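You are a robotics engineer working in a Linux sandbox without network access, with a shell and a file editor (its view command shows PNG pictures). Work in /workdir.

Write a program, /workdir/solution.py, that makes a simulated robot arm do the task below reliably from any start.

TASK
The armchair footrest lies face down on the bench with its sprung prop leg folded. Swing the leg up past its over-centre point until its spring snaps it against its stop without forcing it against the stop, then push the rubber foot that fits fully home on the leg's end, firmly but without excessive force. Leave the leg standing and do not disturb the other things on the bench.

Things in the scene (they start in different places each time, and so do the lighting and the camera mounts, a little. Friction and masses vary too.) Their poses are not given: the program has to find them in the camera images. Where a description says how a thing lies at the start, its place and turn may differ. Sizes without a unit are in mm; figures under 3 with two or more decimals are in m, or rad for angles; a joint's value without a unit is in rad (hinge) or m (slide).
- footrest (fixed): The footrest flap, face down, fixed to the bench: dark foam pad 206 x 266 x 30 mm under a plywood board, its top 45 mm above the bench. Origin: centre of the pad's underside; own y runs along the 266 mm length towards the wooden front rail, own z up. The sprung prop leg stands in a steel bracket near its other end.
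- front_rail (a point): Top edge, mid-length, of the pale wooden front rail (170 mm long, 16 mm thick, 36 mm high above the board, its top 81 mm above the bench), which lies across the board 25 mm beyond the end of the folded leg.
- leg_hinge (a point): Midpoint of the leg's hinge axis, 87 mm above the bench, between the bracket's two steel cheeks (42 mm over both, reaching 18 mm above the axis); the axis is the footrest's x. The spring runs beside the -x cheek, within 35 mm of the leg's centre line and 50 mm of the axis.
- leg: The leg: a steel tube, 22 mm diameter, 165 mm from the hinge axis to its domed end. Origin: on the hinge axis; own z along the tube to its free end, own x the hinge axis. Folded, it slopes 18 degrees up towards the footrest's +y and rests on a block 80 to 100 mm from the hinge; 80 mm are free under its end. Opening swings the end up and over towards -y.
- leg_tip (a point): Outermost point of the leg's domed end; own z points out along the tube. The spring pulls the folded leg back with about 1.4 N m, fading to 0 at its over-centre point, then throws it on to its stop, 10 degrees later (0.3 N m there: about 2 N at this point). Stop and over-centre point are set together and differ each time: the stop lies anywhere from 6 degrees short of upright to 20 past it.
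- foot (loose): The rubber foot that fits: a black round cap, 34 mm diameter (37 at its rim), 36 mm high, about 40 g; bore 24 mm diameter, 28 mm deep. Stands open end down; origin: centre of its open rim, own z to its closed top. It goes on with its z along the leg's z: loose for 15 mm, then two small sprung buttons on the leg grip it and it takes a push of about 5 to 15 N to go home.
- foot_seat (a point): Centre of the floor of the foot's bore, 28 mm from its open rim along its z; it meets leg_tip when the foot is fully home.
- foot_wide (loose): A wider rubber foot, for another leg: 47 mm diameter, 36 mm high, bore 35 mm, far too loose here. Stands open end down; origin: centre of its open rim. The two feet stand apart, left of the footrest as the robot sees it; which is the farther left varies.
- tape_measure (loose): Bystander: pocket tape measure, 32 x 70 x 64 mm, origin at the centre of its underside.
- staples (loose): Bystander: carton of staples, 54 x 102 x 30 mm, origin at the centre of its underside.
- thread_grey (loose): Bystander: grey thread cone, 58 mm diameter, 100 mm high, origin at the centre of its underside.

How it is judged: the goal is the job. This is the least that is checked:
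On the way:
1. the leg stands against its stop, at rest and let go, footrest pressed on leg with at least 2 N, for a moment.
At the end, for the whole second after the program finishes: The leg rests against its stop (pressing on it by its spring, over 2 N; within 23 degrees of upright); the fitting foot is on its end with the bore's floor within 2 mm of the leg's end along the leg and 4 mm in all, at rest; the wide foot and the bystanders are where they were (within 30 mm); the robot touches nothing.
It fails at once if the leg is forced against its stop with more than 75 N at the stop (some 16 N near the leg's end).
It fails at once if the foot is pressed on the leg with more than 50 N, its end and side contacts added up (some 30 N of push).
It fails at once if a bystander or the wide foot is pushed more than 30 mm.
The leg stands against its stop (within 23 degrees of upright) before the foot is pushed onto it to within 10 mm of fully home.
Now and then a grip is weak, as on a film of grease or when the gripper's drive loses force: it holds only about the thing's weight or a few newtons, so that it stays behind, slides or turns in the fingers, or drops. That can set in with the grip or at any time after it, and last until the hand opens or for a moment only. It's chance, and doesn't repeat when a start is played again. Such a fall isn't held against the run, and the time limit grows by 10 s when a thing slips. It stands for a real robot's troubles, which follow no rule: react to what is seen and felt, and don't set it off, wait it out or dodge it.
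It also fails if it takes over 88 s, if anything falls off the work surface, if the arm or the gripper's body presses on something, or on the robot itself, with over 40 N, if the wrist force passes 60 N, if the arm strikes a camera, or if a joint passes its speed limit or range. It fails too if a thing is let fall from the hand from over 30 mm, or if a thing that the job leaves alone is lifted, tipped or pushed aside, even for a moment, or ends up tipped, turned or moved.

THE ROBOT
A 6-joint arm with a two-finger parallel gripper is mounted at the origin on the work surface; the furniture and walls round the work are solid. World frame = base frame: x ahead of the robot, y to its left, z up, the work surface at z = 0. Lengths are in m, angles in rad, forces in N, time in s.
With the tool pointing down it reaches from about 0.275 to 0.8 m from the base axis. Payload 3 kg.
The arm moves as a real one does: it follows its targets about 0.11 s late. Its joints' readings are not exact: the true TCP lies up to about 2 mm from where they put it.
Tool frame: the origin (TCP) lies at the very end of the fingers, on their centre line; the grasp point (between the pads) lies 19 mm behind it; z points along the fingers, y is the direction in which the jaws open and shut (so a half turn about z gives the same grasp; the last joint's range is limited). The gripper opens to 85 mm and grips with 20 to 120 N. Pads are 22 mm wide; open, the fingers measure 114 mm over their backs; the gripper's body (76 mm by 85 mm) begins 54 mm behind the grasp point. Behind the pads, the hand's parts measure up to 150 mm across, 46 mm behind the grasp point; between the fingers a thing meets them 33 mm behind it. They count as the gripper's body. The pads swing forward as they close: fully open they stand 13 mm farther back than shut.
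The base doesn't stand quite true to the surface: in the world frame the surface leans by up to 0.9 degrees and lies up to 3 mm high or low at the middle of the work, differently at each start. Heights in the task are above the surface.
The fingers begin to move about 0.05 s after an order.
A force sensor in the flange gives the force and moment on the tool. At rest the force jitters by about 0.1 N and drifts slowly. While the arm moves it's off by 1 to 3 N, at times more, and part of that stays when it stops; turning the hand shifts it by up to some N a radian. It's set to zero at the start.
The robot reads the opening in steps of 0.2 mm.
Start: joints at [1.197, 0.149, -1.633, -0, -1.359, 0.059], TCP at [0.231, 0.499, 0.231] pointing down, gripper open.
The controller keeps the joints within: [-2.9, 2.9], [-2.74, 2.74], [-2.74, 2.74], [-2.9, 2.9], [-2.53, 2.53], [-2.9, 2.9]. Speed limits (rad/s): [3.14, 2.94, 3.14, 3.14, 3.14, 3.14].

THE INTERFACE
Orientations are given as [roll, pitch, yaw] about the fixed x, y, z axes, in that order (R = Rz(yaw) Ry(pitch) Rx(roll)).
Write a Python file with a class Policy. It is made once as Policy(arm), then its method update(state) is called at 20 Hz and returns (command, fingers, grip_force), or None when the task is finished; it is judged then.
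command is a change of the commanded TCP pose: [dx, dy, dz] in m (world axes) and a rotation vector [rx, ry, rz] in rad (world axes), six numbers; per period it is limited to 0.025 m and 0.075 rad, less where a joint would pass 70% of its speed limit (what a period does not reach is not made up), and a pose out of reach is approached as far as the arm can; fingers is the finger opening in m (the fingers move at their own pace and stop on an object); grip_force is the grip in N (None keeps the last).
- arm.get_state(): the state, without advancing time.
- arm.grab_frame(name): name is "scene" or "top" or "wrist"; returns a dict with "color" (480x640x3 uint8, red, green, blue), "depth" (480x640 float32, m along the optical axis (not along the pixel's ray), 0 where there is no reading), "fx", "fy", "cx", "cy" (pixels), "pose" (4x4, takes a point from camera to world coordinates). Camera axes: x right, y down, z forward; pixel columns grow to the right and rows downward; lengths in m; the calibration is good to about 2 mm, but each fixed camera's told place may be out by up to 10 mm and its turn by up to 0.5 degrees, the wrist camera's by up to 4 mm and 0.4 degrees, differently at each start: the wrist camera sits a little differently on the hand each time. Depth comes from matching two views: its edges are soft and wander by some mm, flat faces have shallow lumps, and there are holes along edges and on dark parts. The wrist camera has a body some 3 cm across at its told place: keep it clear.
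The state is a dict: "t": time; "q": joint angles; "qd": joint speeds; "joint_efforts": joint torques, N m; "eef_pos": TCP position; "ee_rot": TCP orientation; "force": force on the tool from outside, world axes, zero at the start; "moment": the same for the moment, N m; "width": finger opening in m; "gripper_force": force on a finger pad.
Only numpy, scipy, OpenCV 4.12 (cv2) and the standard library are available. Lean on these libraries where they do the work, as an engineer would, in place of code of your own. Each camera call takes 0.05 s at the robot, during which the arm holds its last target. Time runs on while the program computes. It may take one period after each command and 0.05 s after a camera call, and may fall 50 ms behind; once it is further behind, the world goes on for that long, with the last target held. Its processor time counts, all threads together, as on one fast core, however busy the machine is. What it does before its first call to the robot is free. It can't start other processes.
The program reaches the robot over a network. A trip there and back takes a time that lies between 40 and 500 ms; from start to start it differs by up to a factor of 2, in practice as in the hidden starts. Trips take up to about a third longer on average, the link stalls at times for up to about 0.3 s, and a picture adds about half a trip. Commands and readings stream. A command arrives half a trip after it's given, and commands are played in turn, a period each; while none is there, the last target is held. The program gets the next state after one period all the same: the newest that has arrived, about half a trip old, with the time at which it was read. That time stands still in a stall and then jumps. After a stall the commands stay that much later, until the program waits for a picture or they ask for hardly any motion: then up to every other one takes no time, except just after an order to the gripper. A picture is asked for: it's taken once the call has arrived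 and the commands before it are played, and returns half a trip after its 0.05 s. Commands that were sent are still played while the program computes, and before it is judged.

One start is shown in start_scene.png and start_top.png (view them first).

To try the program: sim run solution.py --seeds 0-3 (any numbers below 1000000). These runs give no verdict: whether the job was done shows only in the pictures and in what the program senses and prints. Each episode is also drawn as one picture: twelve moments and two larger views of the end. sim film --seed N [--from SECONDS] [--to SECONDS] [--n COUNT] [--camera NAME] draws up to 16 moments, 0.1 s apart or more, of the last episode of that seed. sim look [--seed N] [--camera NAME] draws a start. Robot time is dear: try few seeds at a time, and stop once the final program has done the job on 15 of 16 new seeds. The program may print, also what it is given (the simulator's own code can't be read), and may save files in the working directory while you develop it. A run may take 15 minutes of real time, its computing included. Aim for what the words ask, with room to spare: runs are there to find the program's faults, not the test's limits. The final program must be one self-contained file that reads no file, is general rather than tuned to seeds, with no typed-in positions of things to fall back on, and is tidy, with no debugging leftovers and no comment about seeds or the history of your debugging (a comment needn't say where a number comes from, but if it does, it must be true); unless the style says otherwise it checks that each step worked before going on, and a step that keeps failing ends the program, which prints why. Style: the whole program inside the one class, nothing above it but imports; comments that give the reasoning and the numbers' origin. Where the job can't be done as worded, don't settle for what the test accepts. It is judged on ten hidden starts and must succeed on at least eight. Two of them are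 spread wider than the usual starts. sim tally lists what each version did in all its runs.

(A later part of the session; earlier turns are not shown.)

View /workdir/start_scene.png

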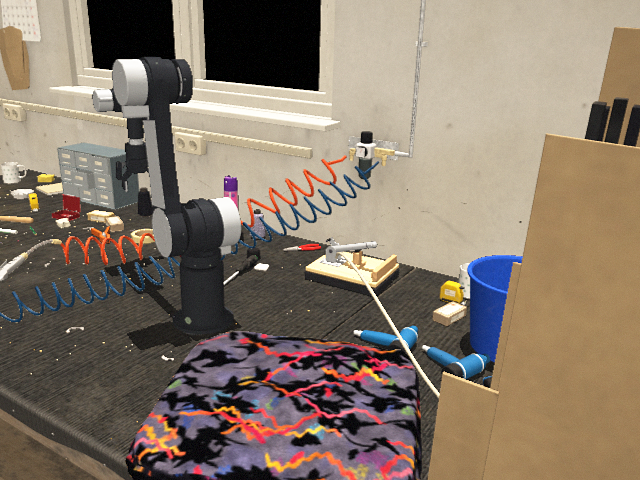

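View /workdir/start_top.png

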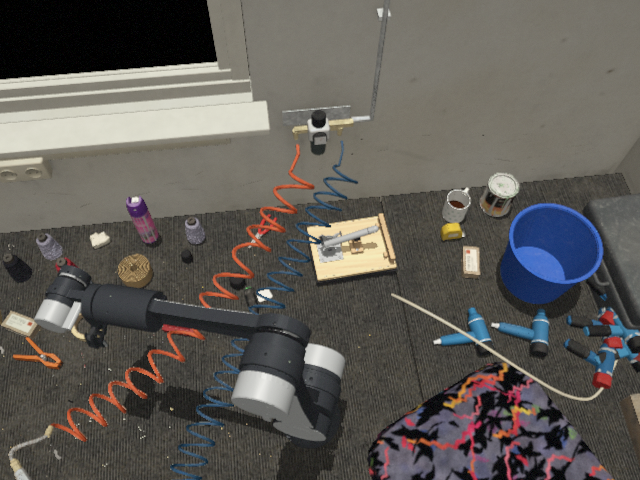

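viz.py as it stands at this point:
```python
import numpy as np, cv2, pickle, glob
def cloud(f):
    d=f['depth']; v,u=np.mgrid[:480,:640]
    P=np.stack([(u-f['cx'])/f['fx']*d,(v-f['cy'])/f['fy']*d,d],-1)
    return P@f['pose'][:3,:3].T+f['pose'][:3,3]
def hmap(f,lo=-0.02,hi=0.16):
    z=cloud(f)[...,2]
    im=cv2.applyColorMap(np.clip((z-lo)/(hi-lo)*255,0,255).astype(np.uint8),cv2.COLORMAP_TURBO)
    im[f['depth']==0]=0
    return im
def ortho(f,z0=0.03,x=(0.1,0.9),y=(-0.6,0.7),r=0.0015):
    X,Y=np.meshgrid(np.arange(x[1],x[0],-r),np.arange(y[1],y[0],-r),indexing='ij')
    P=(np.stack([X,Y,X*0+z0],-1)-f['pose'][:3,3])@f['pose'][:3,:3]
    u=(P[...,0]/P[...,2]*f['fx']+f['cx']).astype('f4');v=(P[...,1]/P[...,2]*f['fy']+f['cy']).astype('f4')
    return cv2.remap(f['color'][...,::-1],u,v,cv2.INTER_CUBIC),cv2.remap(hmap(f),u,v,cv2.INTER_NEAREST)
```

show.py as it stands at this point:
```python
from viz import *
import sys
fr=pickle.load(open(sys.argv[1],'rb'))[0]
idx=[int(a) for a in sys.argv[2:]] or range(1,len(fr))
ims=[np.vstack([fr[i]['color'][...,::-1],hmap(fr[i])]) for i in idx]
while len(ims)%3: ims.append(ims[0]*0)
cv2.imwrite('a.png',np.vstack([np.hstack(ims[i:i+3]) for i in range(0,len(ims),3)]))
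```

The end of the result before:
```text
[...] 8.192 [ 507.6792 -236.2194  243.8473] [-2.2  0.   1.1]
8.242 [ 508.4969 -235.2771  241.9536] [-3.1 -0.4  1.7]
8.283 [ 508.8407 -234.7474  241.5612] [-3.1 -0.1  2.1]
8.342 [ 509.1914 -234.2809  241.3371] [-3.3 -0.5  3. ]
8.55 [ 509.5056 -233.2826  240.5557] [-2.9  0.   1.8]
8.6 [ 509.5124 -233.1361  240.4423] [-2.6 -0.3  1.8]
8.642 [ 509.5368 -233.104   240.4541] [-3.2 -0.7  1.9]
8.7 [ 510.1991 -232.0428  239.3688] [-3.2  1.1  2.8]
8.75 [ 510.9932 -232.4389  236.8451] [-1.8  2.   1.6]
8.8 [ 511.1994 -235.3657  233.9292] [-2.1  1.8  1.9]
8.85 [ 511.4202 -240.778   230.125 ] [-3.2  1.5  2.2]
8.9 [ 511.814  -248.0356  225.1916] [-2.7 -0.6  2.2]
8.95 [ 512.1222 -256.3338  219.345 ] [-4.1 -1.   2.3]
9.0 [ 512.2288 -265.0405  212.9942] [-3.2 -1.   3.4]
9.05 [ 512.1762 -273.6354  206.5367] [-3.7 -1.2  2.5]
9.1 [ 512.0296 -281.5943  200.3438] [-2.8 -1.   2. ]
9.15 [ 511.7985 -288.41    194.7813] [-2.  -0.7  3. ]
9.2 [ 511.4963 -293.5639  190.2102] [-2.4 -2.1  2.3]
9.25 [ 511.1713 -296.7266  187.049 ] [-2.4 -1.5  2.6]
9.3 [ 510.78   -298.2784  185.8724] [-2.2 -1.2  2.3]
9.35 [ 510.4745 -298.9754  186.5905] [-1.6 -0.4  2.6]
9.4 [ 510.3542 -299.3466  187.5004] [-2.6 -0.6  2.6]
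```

```bash
cd /workdir; cat > solution.py <<'E'
import cv2
import numpy as np
from scipy.optimize import least_squares
from scipy.spatial.transform import Rotation


class Policy:
    class Failure(Exception):
        pass

    DT = 0.05
    UP = np.array([0.0, 0.0, 1.0])
    BOARD_TOP = 0.045
    HINGE_HEIGHT = 0.087
    TUBE_R = 0.011
    DOME_ARM = 0.165 - TUBE_R
    FOLDED = np.radians(18)
    FOOT_R = 0.017
    FOOT_H = 0.036
    BORE_DEPTH = 0.028
    PUSHER_GAP = 0.008
    DOME_IN_TOOL = np.array([0.0213, 0.0, -0.015])
    TRAVEL_Z = 0.33

    def __init__(self, arm):
        self.arm = arm
        self.job = None
        self.opening = 0.085
        self.grip = 40.0
        self.rows, self.cols = np.mgrid[:480, :640].astype(np.float32)

    def update(self, state):
        self.state = state
        if self.job is None:
            self.pos = np.array(state["eef_pos"], float)
            self.rot = Rotation.from_euler("xyz", state["ee_rot"]).as_matrix()
            self.job = self.run()
        command = next(self.job, None)
        return None if command is None else (command, self.opening, self.grip)

    def say(self, text):
        print(f"[{self.state['t']:5.1f} s] {text}")

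    def run(self):
        try:
            yield from self.find_leg()
            yield from self.raise_leg()
            yield from self.fetch_foot()
            yield from self.fit_foot()
        except self.Failure as why:
            self.say(f"stopped: {why}")

    # ------------------------------------------------------------------ motion
    @staticmethod
    def unit(v):
        return v / np.linalg.norm(v)

    def hand(self, z, x):
        z = self.unit(z)
        x = self.unit(x - (x @ z) * z)
        return np.column_stack([x, np.cross(z, x), z])

    def step(self, pos, rot):
        turn = Rotation.from_matrix(rot @ self.rot.T).as_rotvec()
        command = np.r_[pos - self.pos, turn]
        self.pos, self.rot = np.array(pos, float), rot
        return command

    def wait(self, seconds):
        for _ in range(round(seconds / self.DT)):
            yield np.zeros(6)

    def ramp(self, seconds):
        n = max(int(np.ceil(seconds / self.DT)), 1)
        u = np.arange(1, n + 1) / n
        return u * u * (3 - 2 * u)

    def move(self, pos, rot=None, speed=0.25, guard=None):
        p0, r0 = self.pos, self.rot
        turn = Rotation.from_matrix((r0 if rot is None else rot) @ r0.T).as_rotvec()
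        length = np.linalg.norm(pos - p0)
        seconds = max(length / speed, np.linalg.norm(turn) / 0.8, np.sqrt(6 * length / 1.2), 0.2)
        base = self.state["force"]
        for u in self.ramp(seconds):
            if guard and np.linalg.norm(self.state["force"] - base) > guard:
                return False
            yield self.step(p0 + u * (pos - p0), Rotation.from_rotvec(u * turn).as_matrix() @ r0)
        return True

    def mean_force(self, seconds=0.2):
        readings = []
        for command in self.wait(seconds):
            yield command
            readings.append(self.state["force"])
        return np.mean(readings, axis=0)

    # -------------------------------------------------------------- perception
    def picture(self, camera):
        frame = self.arm.grab_frame(camera)
        self.state = self.arm.get_state()
        depth, pose = frame["depth"], frame["pose"].astype(np.float32)
        rays = np.dstack([(self.cols - frame["cx"]) / frame["fx"] * depth,
                          (self.rows - frame["cy"]) / frame["fy"] * depth, depth])
        frame["points"] = cv2.transform(rays.astype(np.float32), pose[:3])
        frame["hsv"] = cv2.cvtColor(frame["color"], cv2.COLOR_RGB2HSV)
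        frame["valid"] = depth > 0
        frame["tcp"] = np.array(self.state["eef_pos"])
        frame["rot"] = Rotation.from_euler("xyz", self.state["ee_rot"]).as_matrix()
        return frame

    def look(self, settle=0.3):
        yield from self.wait(settle)
        return self.picture("wrist")

    @staticmethod
    def blobs(mask, least):
        _, labels, stats, _ = cv2.connectedComponentsWithStats(mask.astype(np.uint8))
        areas = stats[1:, cv2.CC_STAT_AREA]
        for i in np.argsort(-areas):
            if areas[i] >= least:
                yield labels == i + 1

    @staticmethod
    def thin(points, count):
        return points[::max(len(points) // count, 1)].astype(float)

    def fit_plane(self, points):
        points = self.thin(points, 1500)
        design = np.c_[points[:, :2], np.ones(len(points))]
        plane = np.array([0.0, 0.0, np.median(points[:, 2])])
        for band in (0.010, 0.005, 0.003, 0.002):
            near = np.abs(design @ plane - points[:, 2]) < band
            plane = np.linalg.lstsq(design[near], points[near, 2], rcond=None)[0]
        return plane

    @staticmethod
    def height(points, plane):
        return points[..., 2] - plane[0] * points[..., 0] - plane[1] * points[..., 1] - plane[2]

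    @staticmethod
    def wood(frame):
        return frame["valid"] & (cv2.inRange(frame["hsv"], (10, 30, 100), (35, 170, 255)) > 0)

    @staticmethod
    def steel(frame):
        mask = cv2.inRange(frame["hsv"], (0, 0, 60), (180, 50, 255))
        return frame["valid"] & (cv2.erode(mask, np.ones((3, 3), np.uint8)) > 0)

    def fit_capsule(self, points, dome, axis):
        points = self.thin(points, 700)
        across = np.linalg.svd(axis[None])[2][1:]

        def unpack(x):
            return dome + x[:3], self.unit(axis + x[3:] @ across)

        def misfit(x):
            centre, direction = unpack(x)
            q = points - centre
            q -= np.minimum(q @ direction, 0)[:, None] * direction
            return np.r_[np.linalg.norm(q, axis=1) - self.TUBE_R, 0.1 * x[:3] @ axis]

        x = np.zeros(5)
        for scale in (0.003, 0.0008):
            fit = least_squares(misfit, x, loss="cauchy", f_scale=scale, x_scale=[1, 1, 1, 10, 10],
                                max_nfev=15, ftol=1e-4)
            x = fit.x
        centre, direction = unpack(x)
        along = (points[np.abs(fit.fun[:-1]) < 0.0015] - centre) @ direction
        return centre, direction, along, len(along) / len(points)

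    def leg_axis(self, angle):
        return np.cos(angle) * self.along + np.sin(angle) * self.normal

    def leg_angle(self, v):
        return np.arctan2(v @ self.normal, v @ self.along)

    def see_board(self, frame):
        points = frame["points"]
        reach = np.hypot(points[..., 0], points[..., 1])
        mask = self.wood(frame) & (np.abs(points[..., 2] - 0.055) < 0.045) & (reach > 0.25) & (reach < 0.9)
        closed = cv2.morphologyEx(mask.astype(np.uint8), cv2.MORPH_CLOSE, np.ones((7, 7), np.uint8))
        for blob in self.blobs(closed, 1200):
            board = points[blob & mask]
            centre, sides, _ = cv2.minAreaRect(board[:, :2])
            if not (0.15 < min(sides) < 0.27 and 0.19 < max(sides) < 0.34):
                continue
            rail = board[self.height(board, self.fit_plane(board)) > 0.015, :2] - centre
            rail = rail[np.linalg.norm(rail, axis=1) > 0.07]
            if len(rail) > 20:
                return np.r_[centre, self.BOARD_TOP], self.unit(np.r_[np.median(rail, axis=0), 0.0])
        return None

    def see_folded_leg(self, frame, centre):
        points = frame["points"]
        near = np.linalg.norm(points[..., :2] - centre[:2].astype(np.float32), axis=2) < 0.16
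        board = points[self.wood(frame) & near & (np.abs(points[..., 2] - self.BOARD_TOP) < 0.02)]
        if len(board) < 2000:
            return False
        plane = self.fit_plane(board)
        rise = self.height(points, plane) + self.BOARD_TOP
        for blob in self.blobs(self.steel(frame) & near & (rise > 0.110) & (rise < 0.155), 400):
            tube = points[blob].astype(float)
            middle = tube.mean(axis=0)
            axis = np.linalg.eigh(np.cov(tube.T))[1][:, -1]
            axis *= np.sign(axis[2])
            end = middle + axis * np.percentile((tube - middle) @ axis, 98)
            dome, axis, along, share = self.fit_capsule(tube, end - 0.008 * (axis + self.UP), axis)
            normal = self.unit(np.r_[-plane[:2], 1.0])
            expected = self.HINGE_HEIGHT + self.DOME_ARM * np.sin(self.FOLDED) - self.BOARD_TOP
            if (share > 0.7 and along.max() > 0.006 and np.ptp(along) > 0.05
                    and abs(np.arcsin(axis @ normal) - self.FOLDED) < np.radians(4)
                    and abs(self.height(dome, plane) - expected) < 0.005):
                self.normal = normal
                self.along = self.unit(axis - (axis @ normal) * normal)
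                self.across = np.cross(self.along, normal)
                self.hinge = dome - self.DOME_ARM * self.leg_axis(self.FOLDED)
                return True
        return False

    def see_leg(self, frame, longest=0.175):
        points = frame["points"][self.steel(frame)]
        q = points - self.hinge
        radius = np.linalg.norm(q, axis=1)
        tool = (points - frame["tcp"]) @ frame["rot"]
        finger = (tool[:, 2] < 0.004) & (tool[:, 0] < 0.016)
        keep = (np.abs(q @ self.across) < 0.018) & (radius > 0.055) & (radius < longest) & ~finger
        points, angles = points[keep], self.leg_angle(q[keep])
        counts, edges = np.histogram(angles, np.radians(np.arange(12, 126, 3)))
        if counts.max() < 60:
            return None
        near = np.abs(angles - edges[counts.argmax()]) < np.radians(16)
        angle = np.median(angles[near])
        axis = self.leg_axis(angle)
        view = self.unit(frame["pose"][:3, 3] - self.hinge - self.DOME_ARM * axis)
        axis = self.leg_axis(angle - 0.05 * np.sign(view @ self.leg_axis(angle + np.pi / 2)))
        dome, axis, along, share = self.fit_capsule(points[near], self.hinge + self.DOME_ARM * axis, axis)
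        self.say(f"leg {np.degrees(self.leg_angle(axis)):.1f} {np.degrees(self.leg_angle(dome - self.hinge)):.1f} side {np.degrees(axis @ self.across):.1f} {1e3*(dome-self.hinge) @ self.across:.1f} r {1e3*np.linalg.norm(dome-self.hinge):.1f} share {share:.2f} along {along.min():.3f} {along.max():.3f} n {near.sum()} tool {((dome-frame['tcp'])@frame['rot']*1e3).round(1)} F {(self.state['force']@frame['rot']).round(1)}")
        if share < 0.5:
            return None
        return dome, axis

    def see_feet(self, frame):
        points = frame["points"]
        low = frame["valid"] & (np.abs(points[..., 2]) < 0.015)
        plane = self.fit_plane(points[low])
        rise = self.height(points, plane)
        found = []
        mask = frame["valid"] & (rise > 0.028) & (rise < 0.05) & (frame["hsv"][..., 1] < 90)
        closed = cv2.morphologyEx(mask.astype(np.uint8), cv2.MORPH_CLOSE, np.ones((5, 5), np.uint8))
        for blob in self.blobs(closed, 150):
            top = points[blob & mask]
            level = np.median(rise[blob & mask])
            centre, radius = cv2.minEnclosingCircle(top[:, :2])
            fill = cv2.contourArea(cv2.convexHull(top[:, :2] * 1000)) / (np.pi * (radius * 1000) ** 2)
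            self.say(f"blob {np.round(centre,4)} r {radius*1e3:.1f} fill {fill:.2f} level {level*1e3:.1f} V {np.median(frame['hsv'][blob],axis=0)}")
            if abs(level - self.FOOT_H) < 0.004 and fill > 0.75 and 0.014 < radius < 0.0205:
                found.append(np.r_[centre, plane @ np.r_[centre, 1.0]])
        return found

    def fit_cap(self, points, top, axis):
        points = self.thin(points, 700)
        across = np.linalg.svd(axis[None])[2][1:]

        def unpack(x):
            return top + x[:3], self.unit(axis + x[3:] @ across)

        def misfit(x):
            centre, direction = unpack(x)
            q = points - centre
            z = q @ direction
            out = np.c_[np.linalg.norm(q - z[:, None] * direction, axis=1) - self.FOOT_R,
                        np.abs(z + self.FOOT_H / 2) - self.FOOT_H / 2]
            return np.linalg.norm(np.maximum(out, 0), axis=1) + np.minimum(out.max(axis=1), 0)

        x = np.zeros(5)
        for scale in (0.003, 0.0008):
            fit = least_squares(misfit, x, loss="cauchy", f_scale=scale, x_scale=[1, 1, 1, 30, 30],
                                max_nfev=15, ftol=1e-4)
            x = fit.x
        return *unpack(x), np.mean(np.abs(fit.fun) < 0.0015)

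    def see_held_foot(self, frame):
        mask = frame["valid"] & (frame["depth"] < 0.2) & (frame["hsv"][..., 1] < 90)
        tool = (frame["points"][mask] - frame["tcp"]) @ frame["rot"]
        tool = tool[(np.abs(tool[:, 1]) < 0.012) & (np.abs(tool[:, 0]) < 0.035) & (tool[:, 2] > -0.045) & (tool[:, 2] < 0.02)]
        if len(tool) < 300:
            return None
        top, axis, share = self.fit_cap(tool, np.array([0, 0, -0.024]), np.array([0, 0, -1.0]))
        self.say(f"held top {(top*1e3).round(1)} axis {np.degrees(axis).round(1)} share {share:.2f} n {len(tool)}")
        return top, axis

    # -------------------------------------------------------------------- steps
    def find_leg(self):
        for _ in range(3):
            board = self.see_board(self.picture("top"))
            if board:
                break
            yield np.zeros(6)
        else:
            raise self.Failure("the top camera shows no footrest")
        centre, along = board
        self.say(f"board {centre.round(3)} {along.round(2)}")
        self.centre = centre
        yield from self.move(np.r_[self.pos[:2], self.TRAVEL_Z - 0.04])
        yield from self.move(np.r_[0.45 * self.unit(np.r_[self.pos[:2]] + centre[:2]), self.TRAVEL_Z + 0.03], self.hand(-self.UP, self.rot[:, 0] - along), speed=0.3)
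        rot = self.hand(-self.UP * np.sin(1.0) - along * np.cos(1.0), self.UP)
        self.opening = self.PUSHER_GAP
        yield from self.move(centre + 0.14 * along + 0.19 * self.UP, rot, speed=0.3)
        frame = yield from self.look()
        if not self.see_folded_leg(frame, centre):
            raise self.Failure("no leg")
        self.say(f"hinge {self.hinge.round(4)} along {self.along.round(3)}")

    def pusher_pose(self, angle):
        slope = np.radians(np.interp(np.degrees(angle), [18, 78, 110], [58, 83, 110]))
        rot = self.hand(-self.leg_axis(slope), self.leg_axis(slope + np.pi / 2))
        return self.hinge + self.DOME_ARM * self.leg_axis(angle) - rot @ self.DOME_IN_TOOL, rot

    def swing(self, start, end):
        seconds = max(abs(end - start) / np.radians(20), 0.35)
        for u in self.ramp(seconds):
            yield self.step(*self.pusher_pose(start + u * (end - start)))

    def raise_leg(self):
        angle = self.FOLDED - np.radians(4)
        pos, rot = self.pusher_pose(angle)
        yield from self.move(pos - 0.045 * rot[:, 2], rot)
        yield from self.move(pos, rot, speed=0.06)
        yield from self.swing(angle, np.radians(70))
        angle = np.radians(70)
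        frame = yield from self.look()
        dome, axis = self.see_leg(frame)
        offset = self.leg_angle(dome - self.hinge) - angle
        for goal in np.radians(np.arange(79, 108, 4)):
            yield from self.swing(angle, goal - offset)
            angle = goal - offset
            frame = yield from self.look()
            dome, axis = self.see_leg(frame)
            if self.leg_angle(dome - self.hinge) - goal > np.radians(2.5):
                break
        yield from self.move(self.pos - 0.008 * self.rot[:, 0] - 0.05 * self.rot[:, 2])
        frame = yield from self.look()
        self.dome, self.axis = self.see_leg(frame)

    def fetch_foot(self):
        left = np.cross(self.UP, self.unit(np.r_[self.centre[:2], 0]))
        self.opening = 0.06
        az = np.arctan2(self.centre[1], self.centre[0])
        pol = lambda a: np.array([np.cos(a), np.sin(a), 0])
        yield from self.move(0.48 * pol(az + 0.5) + (self.TRAVEL_Z + 0.03) * self.UP, self.hand(-self.UP, pol(az + 1.6)))
        yield from self.move(0.53 * pol(az + 1.0) + (self.TRAVEL_Z - 0.03) * self.UP, self.hand(-self.UP, pol(az + 1.6)))
        frame = yield from self.look()
        feet = self.see_feet(frame)
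        if not feet:
            raise self.Failure("no foot")
        foot = feet[0]
        rot = self.hand(-self.normal, pol(0.9))
        yield from self.move(foot + 0.12 * self.normal, rot)
        frame = yield from self.look()
        foot = self.see_feet(frame)[0]
        yield from self.move(foot + 0.012 * self.normal, rot, speed=0.1)
        yield from self.wait(0.3)
        self.opening, self.grip = 0.02, 70.0
        yield from self.wait(0.8)
        self.say(f"width {self.state['width']} {self.state['gripper_force']}")
        yield from self.move(self.pos + 0.03 * self.normal, speed=0.1)
        frame = yield from self.look()
        self.see_held_foot(frame)
        yield from self.move(np.r_[self.pos[:2], self.TRAVEL_Z])

    def fit_foot(self):
        axis = self.axis
        rot = self.hand(-axis, -self.along)
        tip = self.dome + self.TUBE_R * axis
        yield from self.move(tip + 0.08 * axis, rot)
        yield from self.move(tip + 0.052 * axis, rot)
        frame = yield from self.look(0.5)
        top, fa = self.see_held_foot(frame)
        dome, axis = self.see_leg(frame)
        tip = dome + self.TUBE_R * axis
        rim = top - self.FOOT_H * fa
        yield from self.move(tip + 0.003 * axis - rot @ rim)
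        frame = yield from self.look(0.5)
        self.see_held_foot(frame)
        self.see_leg(frame, 0.155)
        base = yield from self.mean_force()
        start = self.pos
        depth = -0.003
        while depth < 0.036:
            f = (self.state["force"] - base) @ rot
            print(f"{self.state['t']:.2f} cmd {depth*1e3:.2f} act {((self.state['eef_pos']-start)@rot*1e3-[0,0,3]).round(2)} f {f.round(1)}")
            if -f[2] > 20 or np.hypot(*f[:2]) > 10:
                break
            v = 0.012 if depth < 0.012 else 0.005 if depth < 0.025 else 0.002
            depth += v * self.DT
            yield self.step(self.pos - v * self.DT * axis, rot)
        for c in self.wait(0.6):
            yield c
            f = (self.state["force"] - base) @ rot
            print(f"{self.state['t']:.2f} cmd {depth*1e3:.2f} act {((self.state['eef_pos']-start)@rot*1e3-[0,0,3]).round(2)} f {f.round(1)}")
        yield from self.move(self.pos + 0.001 * axis)
        self.opening = 0.06
        yield from self.wait(0.6)
        frame = yield from self.look()
        t, a = self.see_held_foot(frame)
        self.say(f"top-tip {((frame['tcp']+frame['rot']@t-tip)@rot*1e3).round(1)}")
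        yield from self.move(self.pos + 0.06 * axis)
        frame = yield from self.look()
E
cat > devtail.py <<'E'

import pickle, time
_Base=Policy
class Policy(_Base):
    def __init__(s,arm):
        super().__init__(arm); s._fr=[]; s._log=[]
    def picture(s,c):
        f=super().picture(c); g={k:v for k,v in f.items() if k not in('points','hsv','valid')}; g['t']=s.state['t']; g['st']=s.state; g['cam']=c
        g['ctx']={k:getattr(s,k) for k in('hinge','along','normal','across','centre') if hasattr(s,k)}
        s._fr.append(g); return f
    def update(s,st):
        try: r=super().update(st)
        except Exception:
            import traceback; print(traceback.format_exc()); r=None
        s._log.append((st,s.pos,s.rot,s.opening))
        if r is None:
            n='/workdir/data/r_%d.pkl'%(abs(s._fr[0]['pose'][0,3])*1e6); print('saved',n)
            pickle.dump((s._fr,s._log),open(n,'wb'))
        return r
E
cat > dev.sh <<'E'
cd /workdir; cat solution.py devtail.py > dev.py; sim run dev.py --seeds $1
E
sh dev.sh 1
```

```text
seed 1: ran (1.41 s)
  peaks (forces smoothed over 0.04 s; joint_speed as a share of its limit): {'wrist_N': 0.02, 'joint_speed': 0.0}
  printed:
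    Traceback (most recent call last):
      File "/workdir/dev.py", line 420, in update
        try: r=super().update(st)
               ~~~~~~~~~~~~~~^^^^
      File "/workdir/dev.py", line 38, in update
        command = next(self.job, None)
      File "/workdir/dev.py", line 46, in run
        yield from self.find_leg()
      File "/workdir/dev.py", line 295, in find_leg
        board = self.see_board(self.picture("top"))
      File "/workdir/dev.py", line 184, in see_board
        centre, sides, _ = cv2.minAreaRect(board[:, :2])
                           ~~~~~~~~~~~~~~~^^^^^^^^^^^^^^
    cv2.error: OpenCV(4.12.0) /io/opencv/modules/imgproc/src/convhull.cpp:143: error: (-215:Assertion failed) total >= 0 && (depth == CV_32F || depth == CV_32S) in function 'convexHull'
    
    
    saved /workdir/data/r_373319.pkl
1 run
```

```bash
cd /workdir; cat > off.py <<'E'
import numpy as np, pickle, glob, cv2, time, importlib, solution
from viz import *
np.set_printoptions(precision=4,suppress=True,linewidth=160)
class Arm:
    def grab_frame(s,c): return dict(s.f)
    def get_state(s): return s.f.get('st',dict(t=0,eef_pos=np.zeros(3),ee_rot=np.zeros(3)))
def load(f):
    a=Arm();a.f=f;p=solution.Policy(a)
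    for k,v in f.get('ctx',{}).items(): setattr(p,k,v)
    return p,p.picture('x')
E
python3 -c "
from off import *
for n in glob.glob('data/d_*'):
    p,f=load(pickle.load(open(n,'rb'))['top']); print(f['points'].shape,f['points'].dtype,p.wood(f).sum()); print(p.see_board(f))
"
```

```text
(480, 640, 3) float32 8187
Traceback (most recent call last):
  File "<string>", line 4, in <module>
    p,f=load(pickle.load(open(n,'rb'))['top']); print(f['points'].shape,f['points'].dtype,p.wood(f).sum()); print(p.see_board(f))
                                                                                                                  ~~~~~~~~~~~^^^
  File "/workdir/solution.py", line 184, in see_board
    centre, sides, _ = cv2.minAreaRect(board[:, :2])
                       ~~~~~~~~~~~~~~~^^^^^^^^^^^^^^
cv2.error: OpenCV(4.12.0) /io/opencv/modules/imgproc/src/convhull.cpp:143: error: (-215:Assertion failed) total >= 0 && (depth == CV_32F || depth == CV_32S) in function 'convexHull'
```

```bash
cd /workdir; sed -i 's/minAreaRect(board\[:, :2\])/minAreaRect(board[:, :2].copy())/; s/minEnclosingCircle(top\[:, :2\])/minEnclosingCircle(top[:, :2].copy())/' solution.py
python3 -c "
from off import *
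for n in glob.glob('data/d_*'):
    p,f=load(pickle.load(open(n,'rb'))['top']); print(p.see_board(f))
for n in glob.glob('data/e_*'):
    fr=pickle.load(open(n,'rb'))[0]
    p,f=load(fr[0]); c,a=p.see_board(f)
    for i in (1,2):
        p,f=load(fr[i]); t=time.time();print(p.see_feet(f),time.time()-t)
    p,f=load(fr[6]); t=time.time();print(p.see_folded_leg(f,c),time.time()-t,p.hinge,p.along)
"
```

```text
(array([ 0.5867, -0.319 ,  0.045 ]), array([ 0.0527, -0.9986,  0.    ]))
(array([ 0.5468, -0.2517,  0.045 ]), array([ 0.2114, -0.9774,  0.    ]))
(array([ 0.5295, -0.2478,  0.045 ]), array([-0.2417, -0.9703,  0.    ]))
(array([ 0.5399, -0.1875,  0.045 ]), array([-0.478 , -0.8784,  0.    ]))
[  2.2 s] blob [0.5091 0.4832] r 47.3 fill 0.30 level 46.5 V [ 21.  93. 240.]
[  2.2 s] blob [ 0.5331 -0.0449] r 49.8 fill 0.48 level 44.5 V [ 30.   2. 255.]
[  2.2 s] blob [0.5026 0.3571] r 23.5 fill 0.91 level 35.6 V [ 20.   5. 101.]
[  2.2 s] blob [0.615  0.3051] r 32.0 fill 0.64 level 39.4 V [129.  15. 239.]
[  2.2 s] blob [0.538  0.2008] r 18.1 fill 0.80 level 35.1 V [ 15.   8. 100.]
[  2.2 s] blob [0.3801 0.1405] r 37.3 fill 0.31 level 33.0 V [ 16.  20. 131.]
[array([0.538 , 0.2008, 0.0042])] 0.04728412628173828
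[  3.8 s] blob [ 0.5728 -0.0918] r 105.6 fill 0.48 level 44.6 V [ 30.   1. 255.]
[  3.8 s] blob [0.7801 0.1448] r 165.1 fill 0.05 level 38.8 V [ 21.  21. 200.]
[  3.8 s] blob [0.5037 0.3572] r 23.4 fill 0.91 level 35.6 V [30.  5. 97.]
[  3.8 s] blob [ 0.0336 -0.011 ] r 55.2 fill 0.22 level 38.2 V [120.  27.  56.]
[  3.8 s] blob [0.3672 0.144 ] r 30.6 fill 0.45 level 32.0 V [15. 16. 62.]
[  3.8 s] blob [0.5393 0.2025] r 17.5 fill 0.88 level 35.2 V [15.  8. 98.]
[  3.8 s] blob [0.6161 0.3089] r 31.0 fill 0.67 level 39.4 V [128.  23. 228.]
[  3.8 s] blob [ 0.4713 -0.0527] r 47.5 fill 0.12 level 34.7 V [ 28.  17. 176.]
[array([0.5393, 0.2025, 0.0048])] 0.06427597999572754
True 0.04939603805541992 [ 0.555  -0.1108  0.0891] [-0.2893 -0.9572 -0.0095]
[  2.2 s] blob [0.5084 0.4863] r 47.8 fill 0.31 level 46.5 V [ 19. 107. 243.]
[  2.2 s] blob [0.4802 0.2168] r 23.7 fill 0.90 level 35.5 V [ 13.  35. 107.]
[  2.2 s] blob [0.6174 0.3392] r 29.9 fill 0.65 level 39.1 V [153.  19. 159.]
[  2.2 s] blob [0.4339 0.2779] r 16.7 fill 0.90 level 35.3 V [ 14.  39. 108.]
[  2.2 s] blob [0.3987 0.1498] r 20.7 fill 0.55 level 32.6 V [ 10.  55. 160.]
[array([0.4339, 0.2779, 0.0009])] 0.03960847854614258
[  3.8 s] blob [0.7786 0.1534] r 190.7 fill 0.04 level 38.6 V [ 17.  40. 198.]
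[  3.8 s] blob [0.4808 0.2151] r 23.4 fill 0.89 level 35.5 V [ 12.  36. 117.]
[  3.8 s] blob [ 0.0306 -0.0112] r 53.5 fill 0.23 level 37.9 V [120.  10.  50.]
[  3.8 s] blob [0.3653 0.1453] r 30.9 fill 0.42 level 31.7 V [ 12.  47. 142.]
[  3.8 s] blob [0.434  0.2758] r 16.6 fill 0.87 level 35.5 V [ 11.  35. 114.]
[  3.8 s] blob [0.6191 0.3388] r 31.7 fill 0.69 level 39.2 V [153.  18. 183.]
[  3.8 s] blob [ 0.6017 -0.1232] r 30.7 fill 0.27 level 42.1 V [ 20.  25. 251.]
[array([0.434 , 0.2758, 0.0011])] 0.04860186576843262
True 0.04817700386047363 [ 0.5281 -0.1917  0.0864] [ 0.2616 -0.9652 -0.0028]
```

```bash
cd /workdir; sh dev.sh 1
```

```text
seed 1: ran (30.72 s, 0.1 s of it while the program computed)
  peaks (forces smoothed over 0.04 s; joint_speed as a share of its limit): {'wrist_N': 27.64, 'joint_speed': 0.47}
  printed:
    [  0.1 s] board [ 0.547 -0.251  0.045] [ 0.23 -0.97  0.  ]
    [  4.4 s] hinge [ 0.5274 -0.1918  0.0864] along [ 0.266 -0.964 -0.003]
    [  9.2 s] leg 70.0 69.9 side -0.2 -0.4 r 154.3 share 1.00 along -0.100 0.012 n 5358 tool [ 20.6   0.5 -14. ] F [-2.4  2.  -2.8]
    [ 10.1 s] leg 79.5 79.3 side -0.4 -0.5 r 154.1 share 1.00 along -0.100 0.012 n 3912 tool [ 20.9   0.  -13.9] F [0.6 1.4 1.2]
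    [ 10.9 s] leg 93.1 92.5 side -0.2 -0.4 r 154.0 share 0.94 along -0.099 0.012 n 2213 tool [ 46.   -0.  -13.5] F [1.3 2.7 0.5]
    [ 11.8 s] leg 92.2 92.1 side 4.9 -0.4 r 154.3 share 0.99 along -0.103 0.012 n 795 tool [53.3  0.4 34.9] F [1.6 2.1 1.2]
    [ 14.6 s] blob [0.4816 0.2156] r 24.5 fill 0.87 level 35.5 V [ 13.  33. 121.]
    [ 14.6 s] blob [0.6182 0.3384] r 30.5 fill 0.64 level 39.7 V [152.  18. 187.]
    [ 14.6 s] blob [0.4342 0.2773] r 16.2 fill 0.90 level 35.4 V [ 12.  35. 121.]
    [ 14.6 s] blob [0.3625 0.1411] r 22.5 fill 0.74 level 31.4 V [ 13.  44. 145.]
    [ 14.6 s] blob [0.3984 0.1458] r 18.8 fill 0.51 level 32.1 V [ 13.  47. 169.]
    [ 16.0 s] blob [0.4819 0.2166] r 24.6 fill 0.89 level 35.6 V [ 13.  33. 137.]
    [ 16.0 s] blob [0.3825 0.1533] r 37.0 fill 0.41 level 32.7 V [ 15.  38. 165.]
    [ 16.0 s] blob [0.4346 0.2779] r 17.4 fill 0.89 level 35.4 V [11. 28. 82.]
    [ 16.0 s] blob [0.6038 0.3196] r 17.3 fill 0.16 level 35.2 V [150.  14. 227.]
    [ 18.2 s] width 0.03162 66.99485193472356
    [ 19.0 s] held top [ -1.   -1.7 -22.5] axis [ -0.9  -0.1 -57.3] share 0.92 n 7122
    [ 23.1 s] held top [ -3.2  -2.2 -22.8] axis [  0.5   0.6 -57.3] share 0.96 n 3773
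    [ 23.1 s] leg 70.8 92.2 side 5.7 -0.7 r 154.2 share 0.89 along -0.064 0.010 n 697 tool [ 0.2 -0.2 64.1] F [ 2.7  2.6 -0.5]
    [ 24.2 s] held top [  1.2   3.7 -22.7] axis [  0.6   0.  -57.3] share 0.88 n 4054
    [ 24.2 s] leg 92.2 92.1 side 0.1 -0.3 r 154.8 share 0.94 along -0.100 -0.000 n 1106 tool [ 1.6 -2.2 25.5] F [1.9 2.1 0.1]
    24.41 cmd -3.00 act [-0.32 -0.4  -2.84] f [ 0.  -0.1  0.1]
    24.46 cmd -2.40 act [-0.32 -0.4  -2.84] f [ 0.1 -0.2 -0. ]
    24.51 cmd -1.80 act [-0.32 -0.4  -2.85] f [0.2 0.1 0. ]
    24.56 cmd -1.20 act [-0.33 -0.39 -2.85] f [ 0.3 -0.3 -0.1]
    24.61 cmd -0.60 act [-0.53 -0.07 -2.84] f [ 0.1  0.2 -0.2]
    24.65 cmd 0.00 act [-0.72  0.24 -2.78] f [ 0.4  0.3 -0.3]
    24.71 cmd 0.60 act [-0.66  0.13 -2.14] f [ 0.8 -0.1 -0.4]
    24.76 cmd 1.20 act [-0.46 -0.21 -1.37] f [ 0.7  0.2 -0.2]
    24.81 cmd 1.80 act [-0.29 -0.51 -0.61] f [ 0.1  0.1 -0.4]
    24.86 cmd 2.40 act [ 0.12 -0.51  0.06] f [-0.8 -0.2 -0.8]
    24.91 cmd 3.00 act [ 0.64 -0.35  0.67] f [-0.2  0.2 -0.1]
    24.96 cmd 3.60 act [ 1.14 -0.16  1.23] f [0.4 0.6 0.3]
    25.01 cmd 4.20 act [1.61 0.   1.79] f [-0.2  0.7 -0.1]
    25.06 cmd 4.80 act [2.02 0.13 2.34] f [ 0.2 -0.1  0.3]
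    25.11 cmd 5.40 act [2.39 0.23 2.89] f [ 0.3  0.7 -0.4]
    25.15 cmd 6.00 act [2.67 0.29 3.34] f [ 0.1  0.3 -0.6]
    25.21 cmd 6.60 act [3.02 0.36 3.97] f [ 0.4  0.2 -1.2]
    25.26 cmd 7.20 act [3.29 0.4  4.51] f [ 0.6  0.2 -0.7]
    25.31 cmd 7.80 act [3.55 0.43 5.05] f [ 0.2  0.5 -0.7]
    25.36 cmd 8.40 act [3.79 0.46 5.58] f [0.7 0.2 0.2]
    25.41 cmd 9.00 act [4.02 0.48 6.1 ] f [-0.  -0.3 -0.2]
    25.46 cmd 9.60 act [4.23 0.5  6.62] f [-0.2 -0.4 -0.7]
    25.50 cmd 10.20 act [4.38 0.5  7.03] f [-0.5 -0.7 -1. ]
    25.56 cmd 10.80 act [4.56 0.51 7.56] f [-1.2 -1.  -1.9]
    25.61 cmd 11.40 act [4.69 0.52 8.02] f [-1.6 -1.3 -3.1]
    25.65 cmd 12.00 act [4.79 0.52 8.4 ] f [-2.2 -1.8 -3.2]
    25.71 cmd 12.60 act [4.96 0.51 8.98] f [-2.6 -1.2 -4. ]
    25.75 cmd 12.85 act [5.09 0.49 9.4 ] f [-3.5 -2.  -4.3]
    25.81 cmd 13.10 act [ 5.28  0.47 10.  ] f [-3.7 -3.1 -4.9]
    25.86 cmd 13.35 act [ 5.42  0.44 10.41] f [-4.1 -3.3 -5. ]
    25.91 cmd 13.60 act [ 5.49  0.44 10.68] f [-4.2 -3.8 -5.8]
    25.96 cmd 13.85 act [ 5.56  0.4  10.91] f [-5.  -3.5 -4.7]
    26.01 cmd 14.10 act [ 5.61  0.38 11.13] f [-5.5 -3.8 -5.5]
    26.06 cmd 14.35 act [ 5.65  0.36 11.32] f [-6.3 -3.6 -5.7]
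    26.11 cmd 14.60 act [ 5.7   0.35 11.5 ] f [-6.2 -4.5 -6.3]
    26.16 cmd 14.85 act [ 5.75  0.34 11.67] f [-6.1 -5.2 -6.4]
    26.21 cmd 15.10 act [ 5.8   0.33 11.85] f [-5.8 -4.6 -7.2]
    26.26 cmd 15.35 act [ 5.84  0.33 12.  ] f [-6. -5. -8.]
    26.31 cmd 15.60 act [ 5.89  0.34 12.15] f [-6.8 -5.3 -8.6]
    26.36 cmd 15.85 act [ 5.96  0.28 12.37] f [-6.5 -5.3 -7.6]
    26.41 cmd 16.10 act [ 6.02  0.26 12.57] f [-7.1 -6.2 -8.5]
    26.46 cmd 16.35 act [ 6.08  0.25 12.75] f [-7.2 -6.2 -9.4]
    26.51 cmd 16.60 act [ 6.13  0.24 12.9 ] f [ -6.9  -6.8 -10.5]
    26.56 cmd 16.85 act [ 6.17  0.25 13.02] f [ -7.5  -7.2 -11.2]
    26.61 cmd 16.85 act [ 6.22  0.25 13.14] f [ -7.4  -7.4 -12.6]
    26.66 cmd 16.85 act [ 6.25  0.26 13.24] f [ -7.8  -7.4 -14. ]
    26.71 cmd 16.85 act [ 6.27  0.26 13.31] f [ -7.6  -7.9 -14.5]
    26.76 cmd 16.85 act [ 6.32  0.18 13.5 ] f [-8.1 -7.7 -8.2]
    26.81 cmd 16.85 act [ 6.39  0.07 13.76] f [-8.5 -7.2 -8.6]
    26.86 cmd 16.85 act [6.430e+00 1.000e-02 1.392e+01] f [-8.2 -7.  -7.9]
    26.91 cmd 16.85 act [ 6.45 -0.03 14.  ] f [-8.4 -7.1 -7.1]
    26.96 cmd 16.85 act [ 6.46 -0.05 14.04] f [-8.4 -7.1 -6.5]
    27.01 cmd 16.85 act [ 6.47 -0.06 14.07] f [-8.2 -7.1 -6.4]
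    27.06 cmd 16.85 act [ 6.47 -0.07 14.08] f [-8.1 -7.  -6.5]
    27.11 cmd 16.85 act [ 6.47 -0.07 14.08] f [-8.5 -7.2 -6.4]
    27.16 cmd 16.85 act [ 6.47 -0.07 14.08] f [-8.3 -6.9 -6.1]
    [ 28.4 s] held top [ -2.4   2.2 -12.5] axis [ 48.9   7.9 -28.8] share 0.59 n 6245
    [ 28.4 s] top-tip [  7.7   5.3 -11.3]
    saved /workdir/data/r_373319.pkl
seed 1 drawn, picture: /workdir/pics/film_8_1.png
1 run
```

```bash
cd /workdir; cat > show.py <<'E'
from viz import *
import sys
fr=pickle.load(open(sys.argv[1],'rb'))[0]
idx=[int(a) for a in sys.argv[2:] if a!='d'] or range(1,len(fr))
def dm(f):
    im=cv2.applyColorMap(np.clip((f['depth']-.08)/.2*255,0,255).astype(np.uint8),cv2.COLORMAP_TURBO);im[f['depth']==0]=0;return im
ims=[]
for i in idx:
    c=fr[i]['color'][...,::-1].copy();cv2.putText(c,'%d t=%.1f'%(i,fr[i].get('t',0)),(5,20),0,.7,(0,255,255),2)
    ims.append(np.vstack([c,dm(fr[i])]) if 'd' in sys.argv else c)
while len(ims)%3: ims.append(ims[0]*0)
cv2.imwrite('a.png',np.vstack([np.hstack(ims[i:i+3]) for i in range(0,len(ims),3)]))
E
python3 show.py data/r_373319.pkl 1 2 3 4 5 6 7 11 12; cp a.png b.png;  python3 show.py data/r_373319.pkl 8 9 10 d
```

View /workdir/b.png

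View /workdir/a.png

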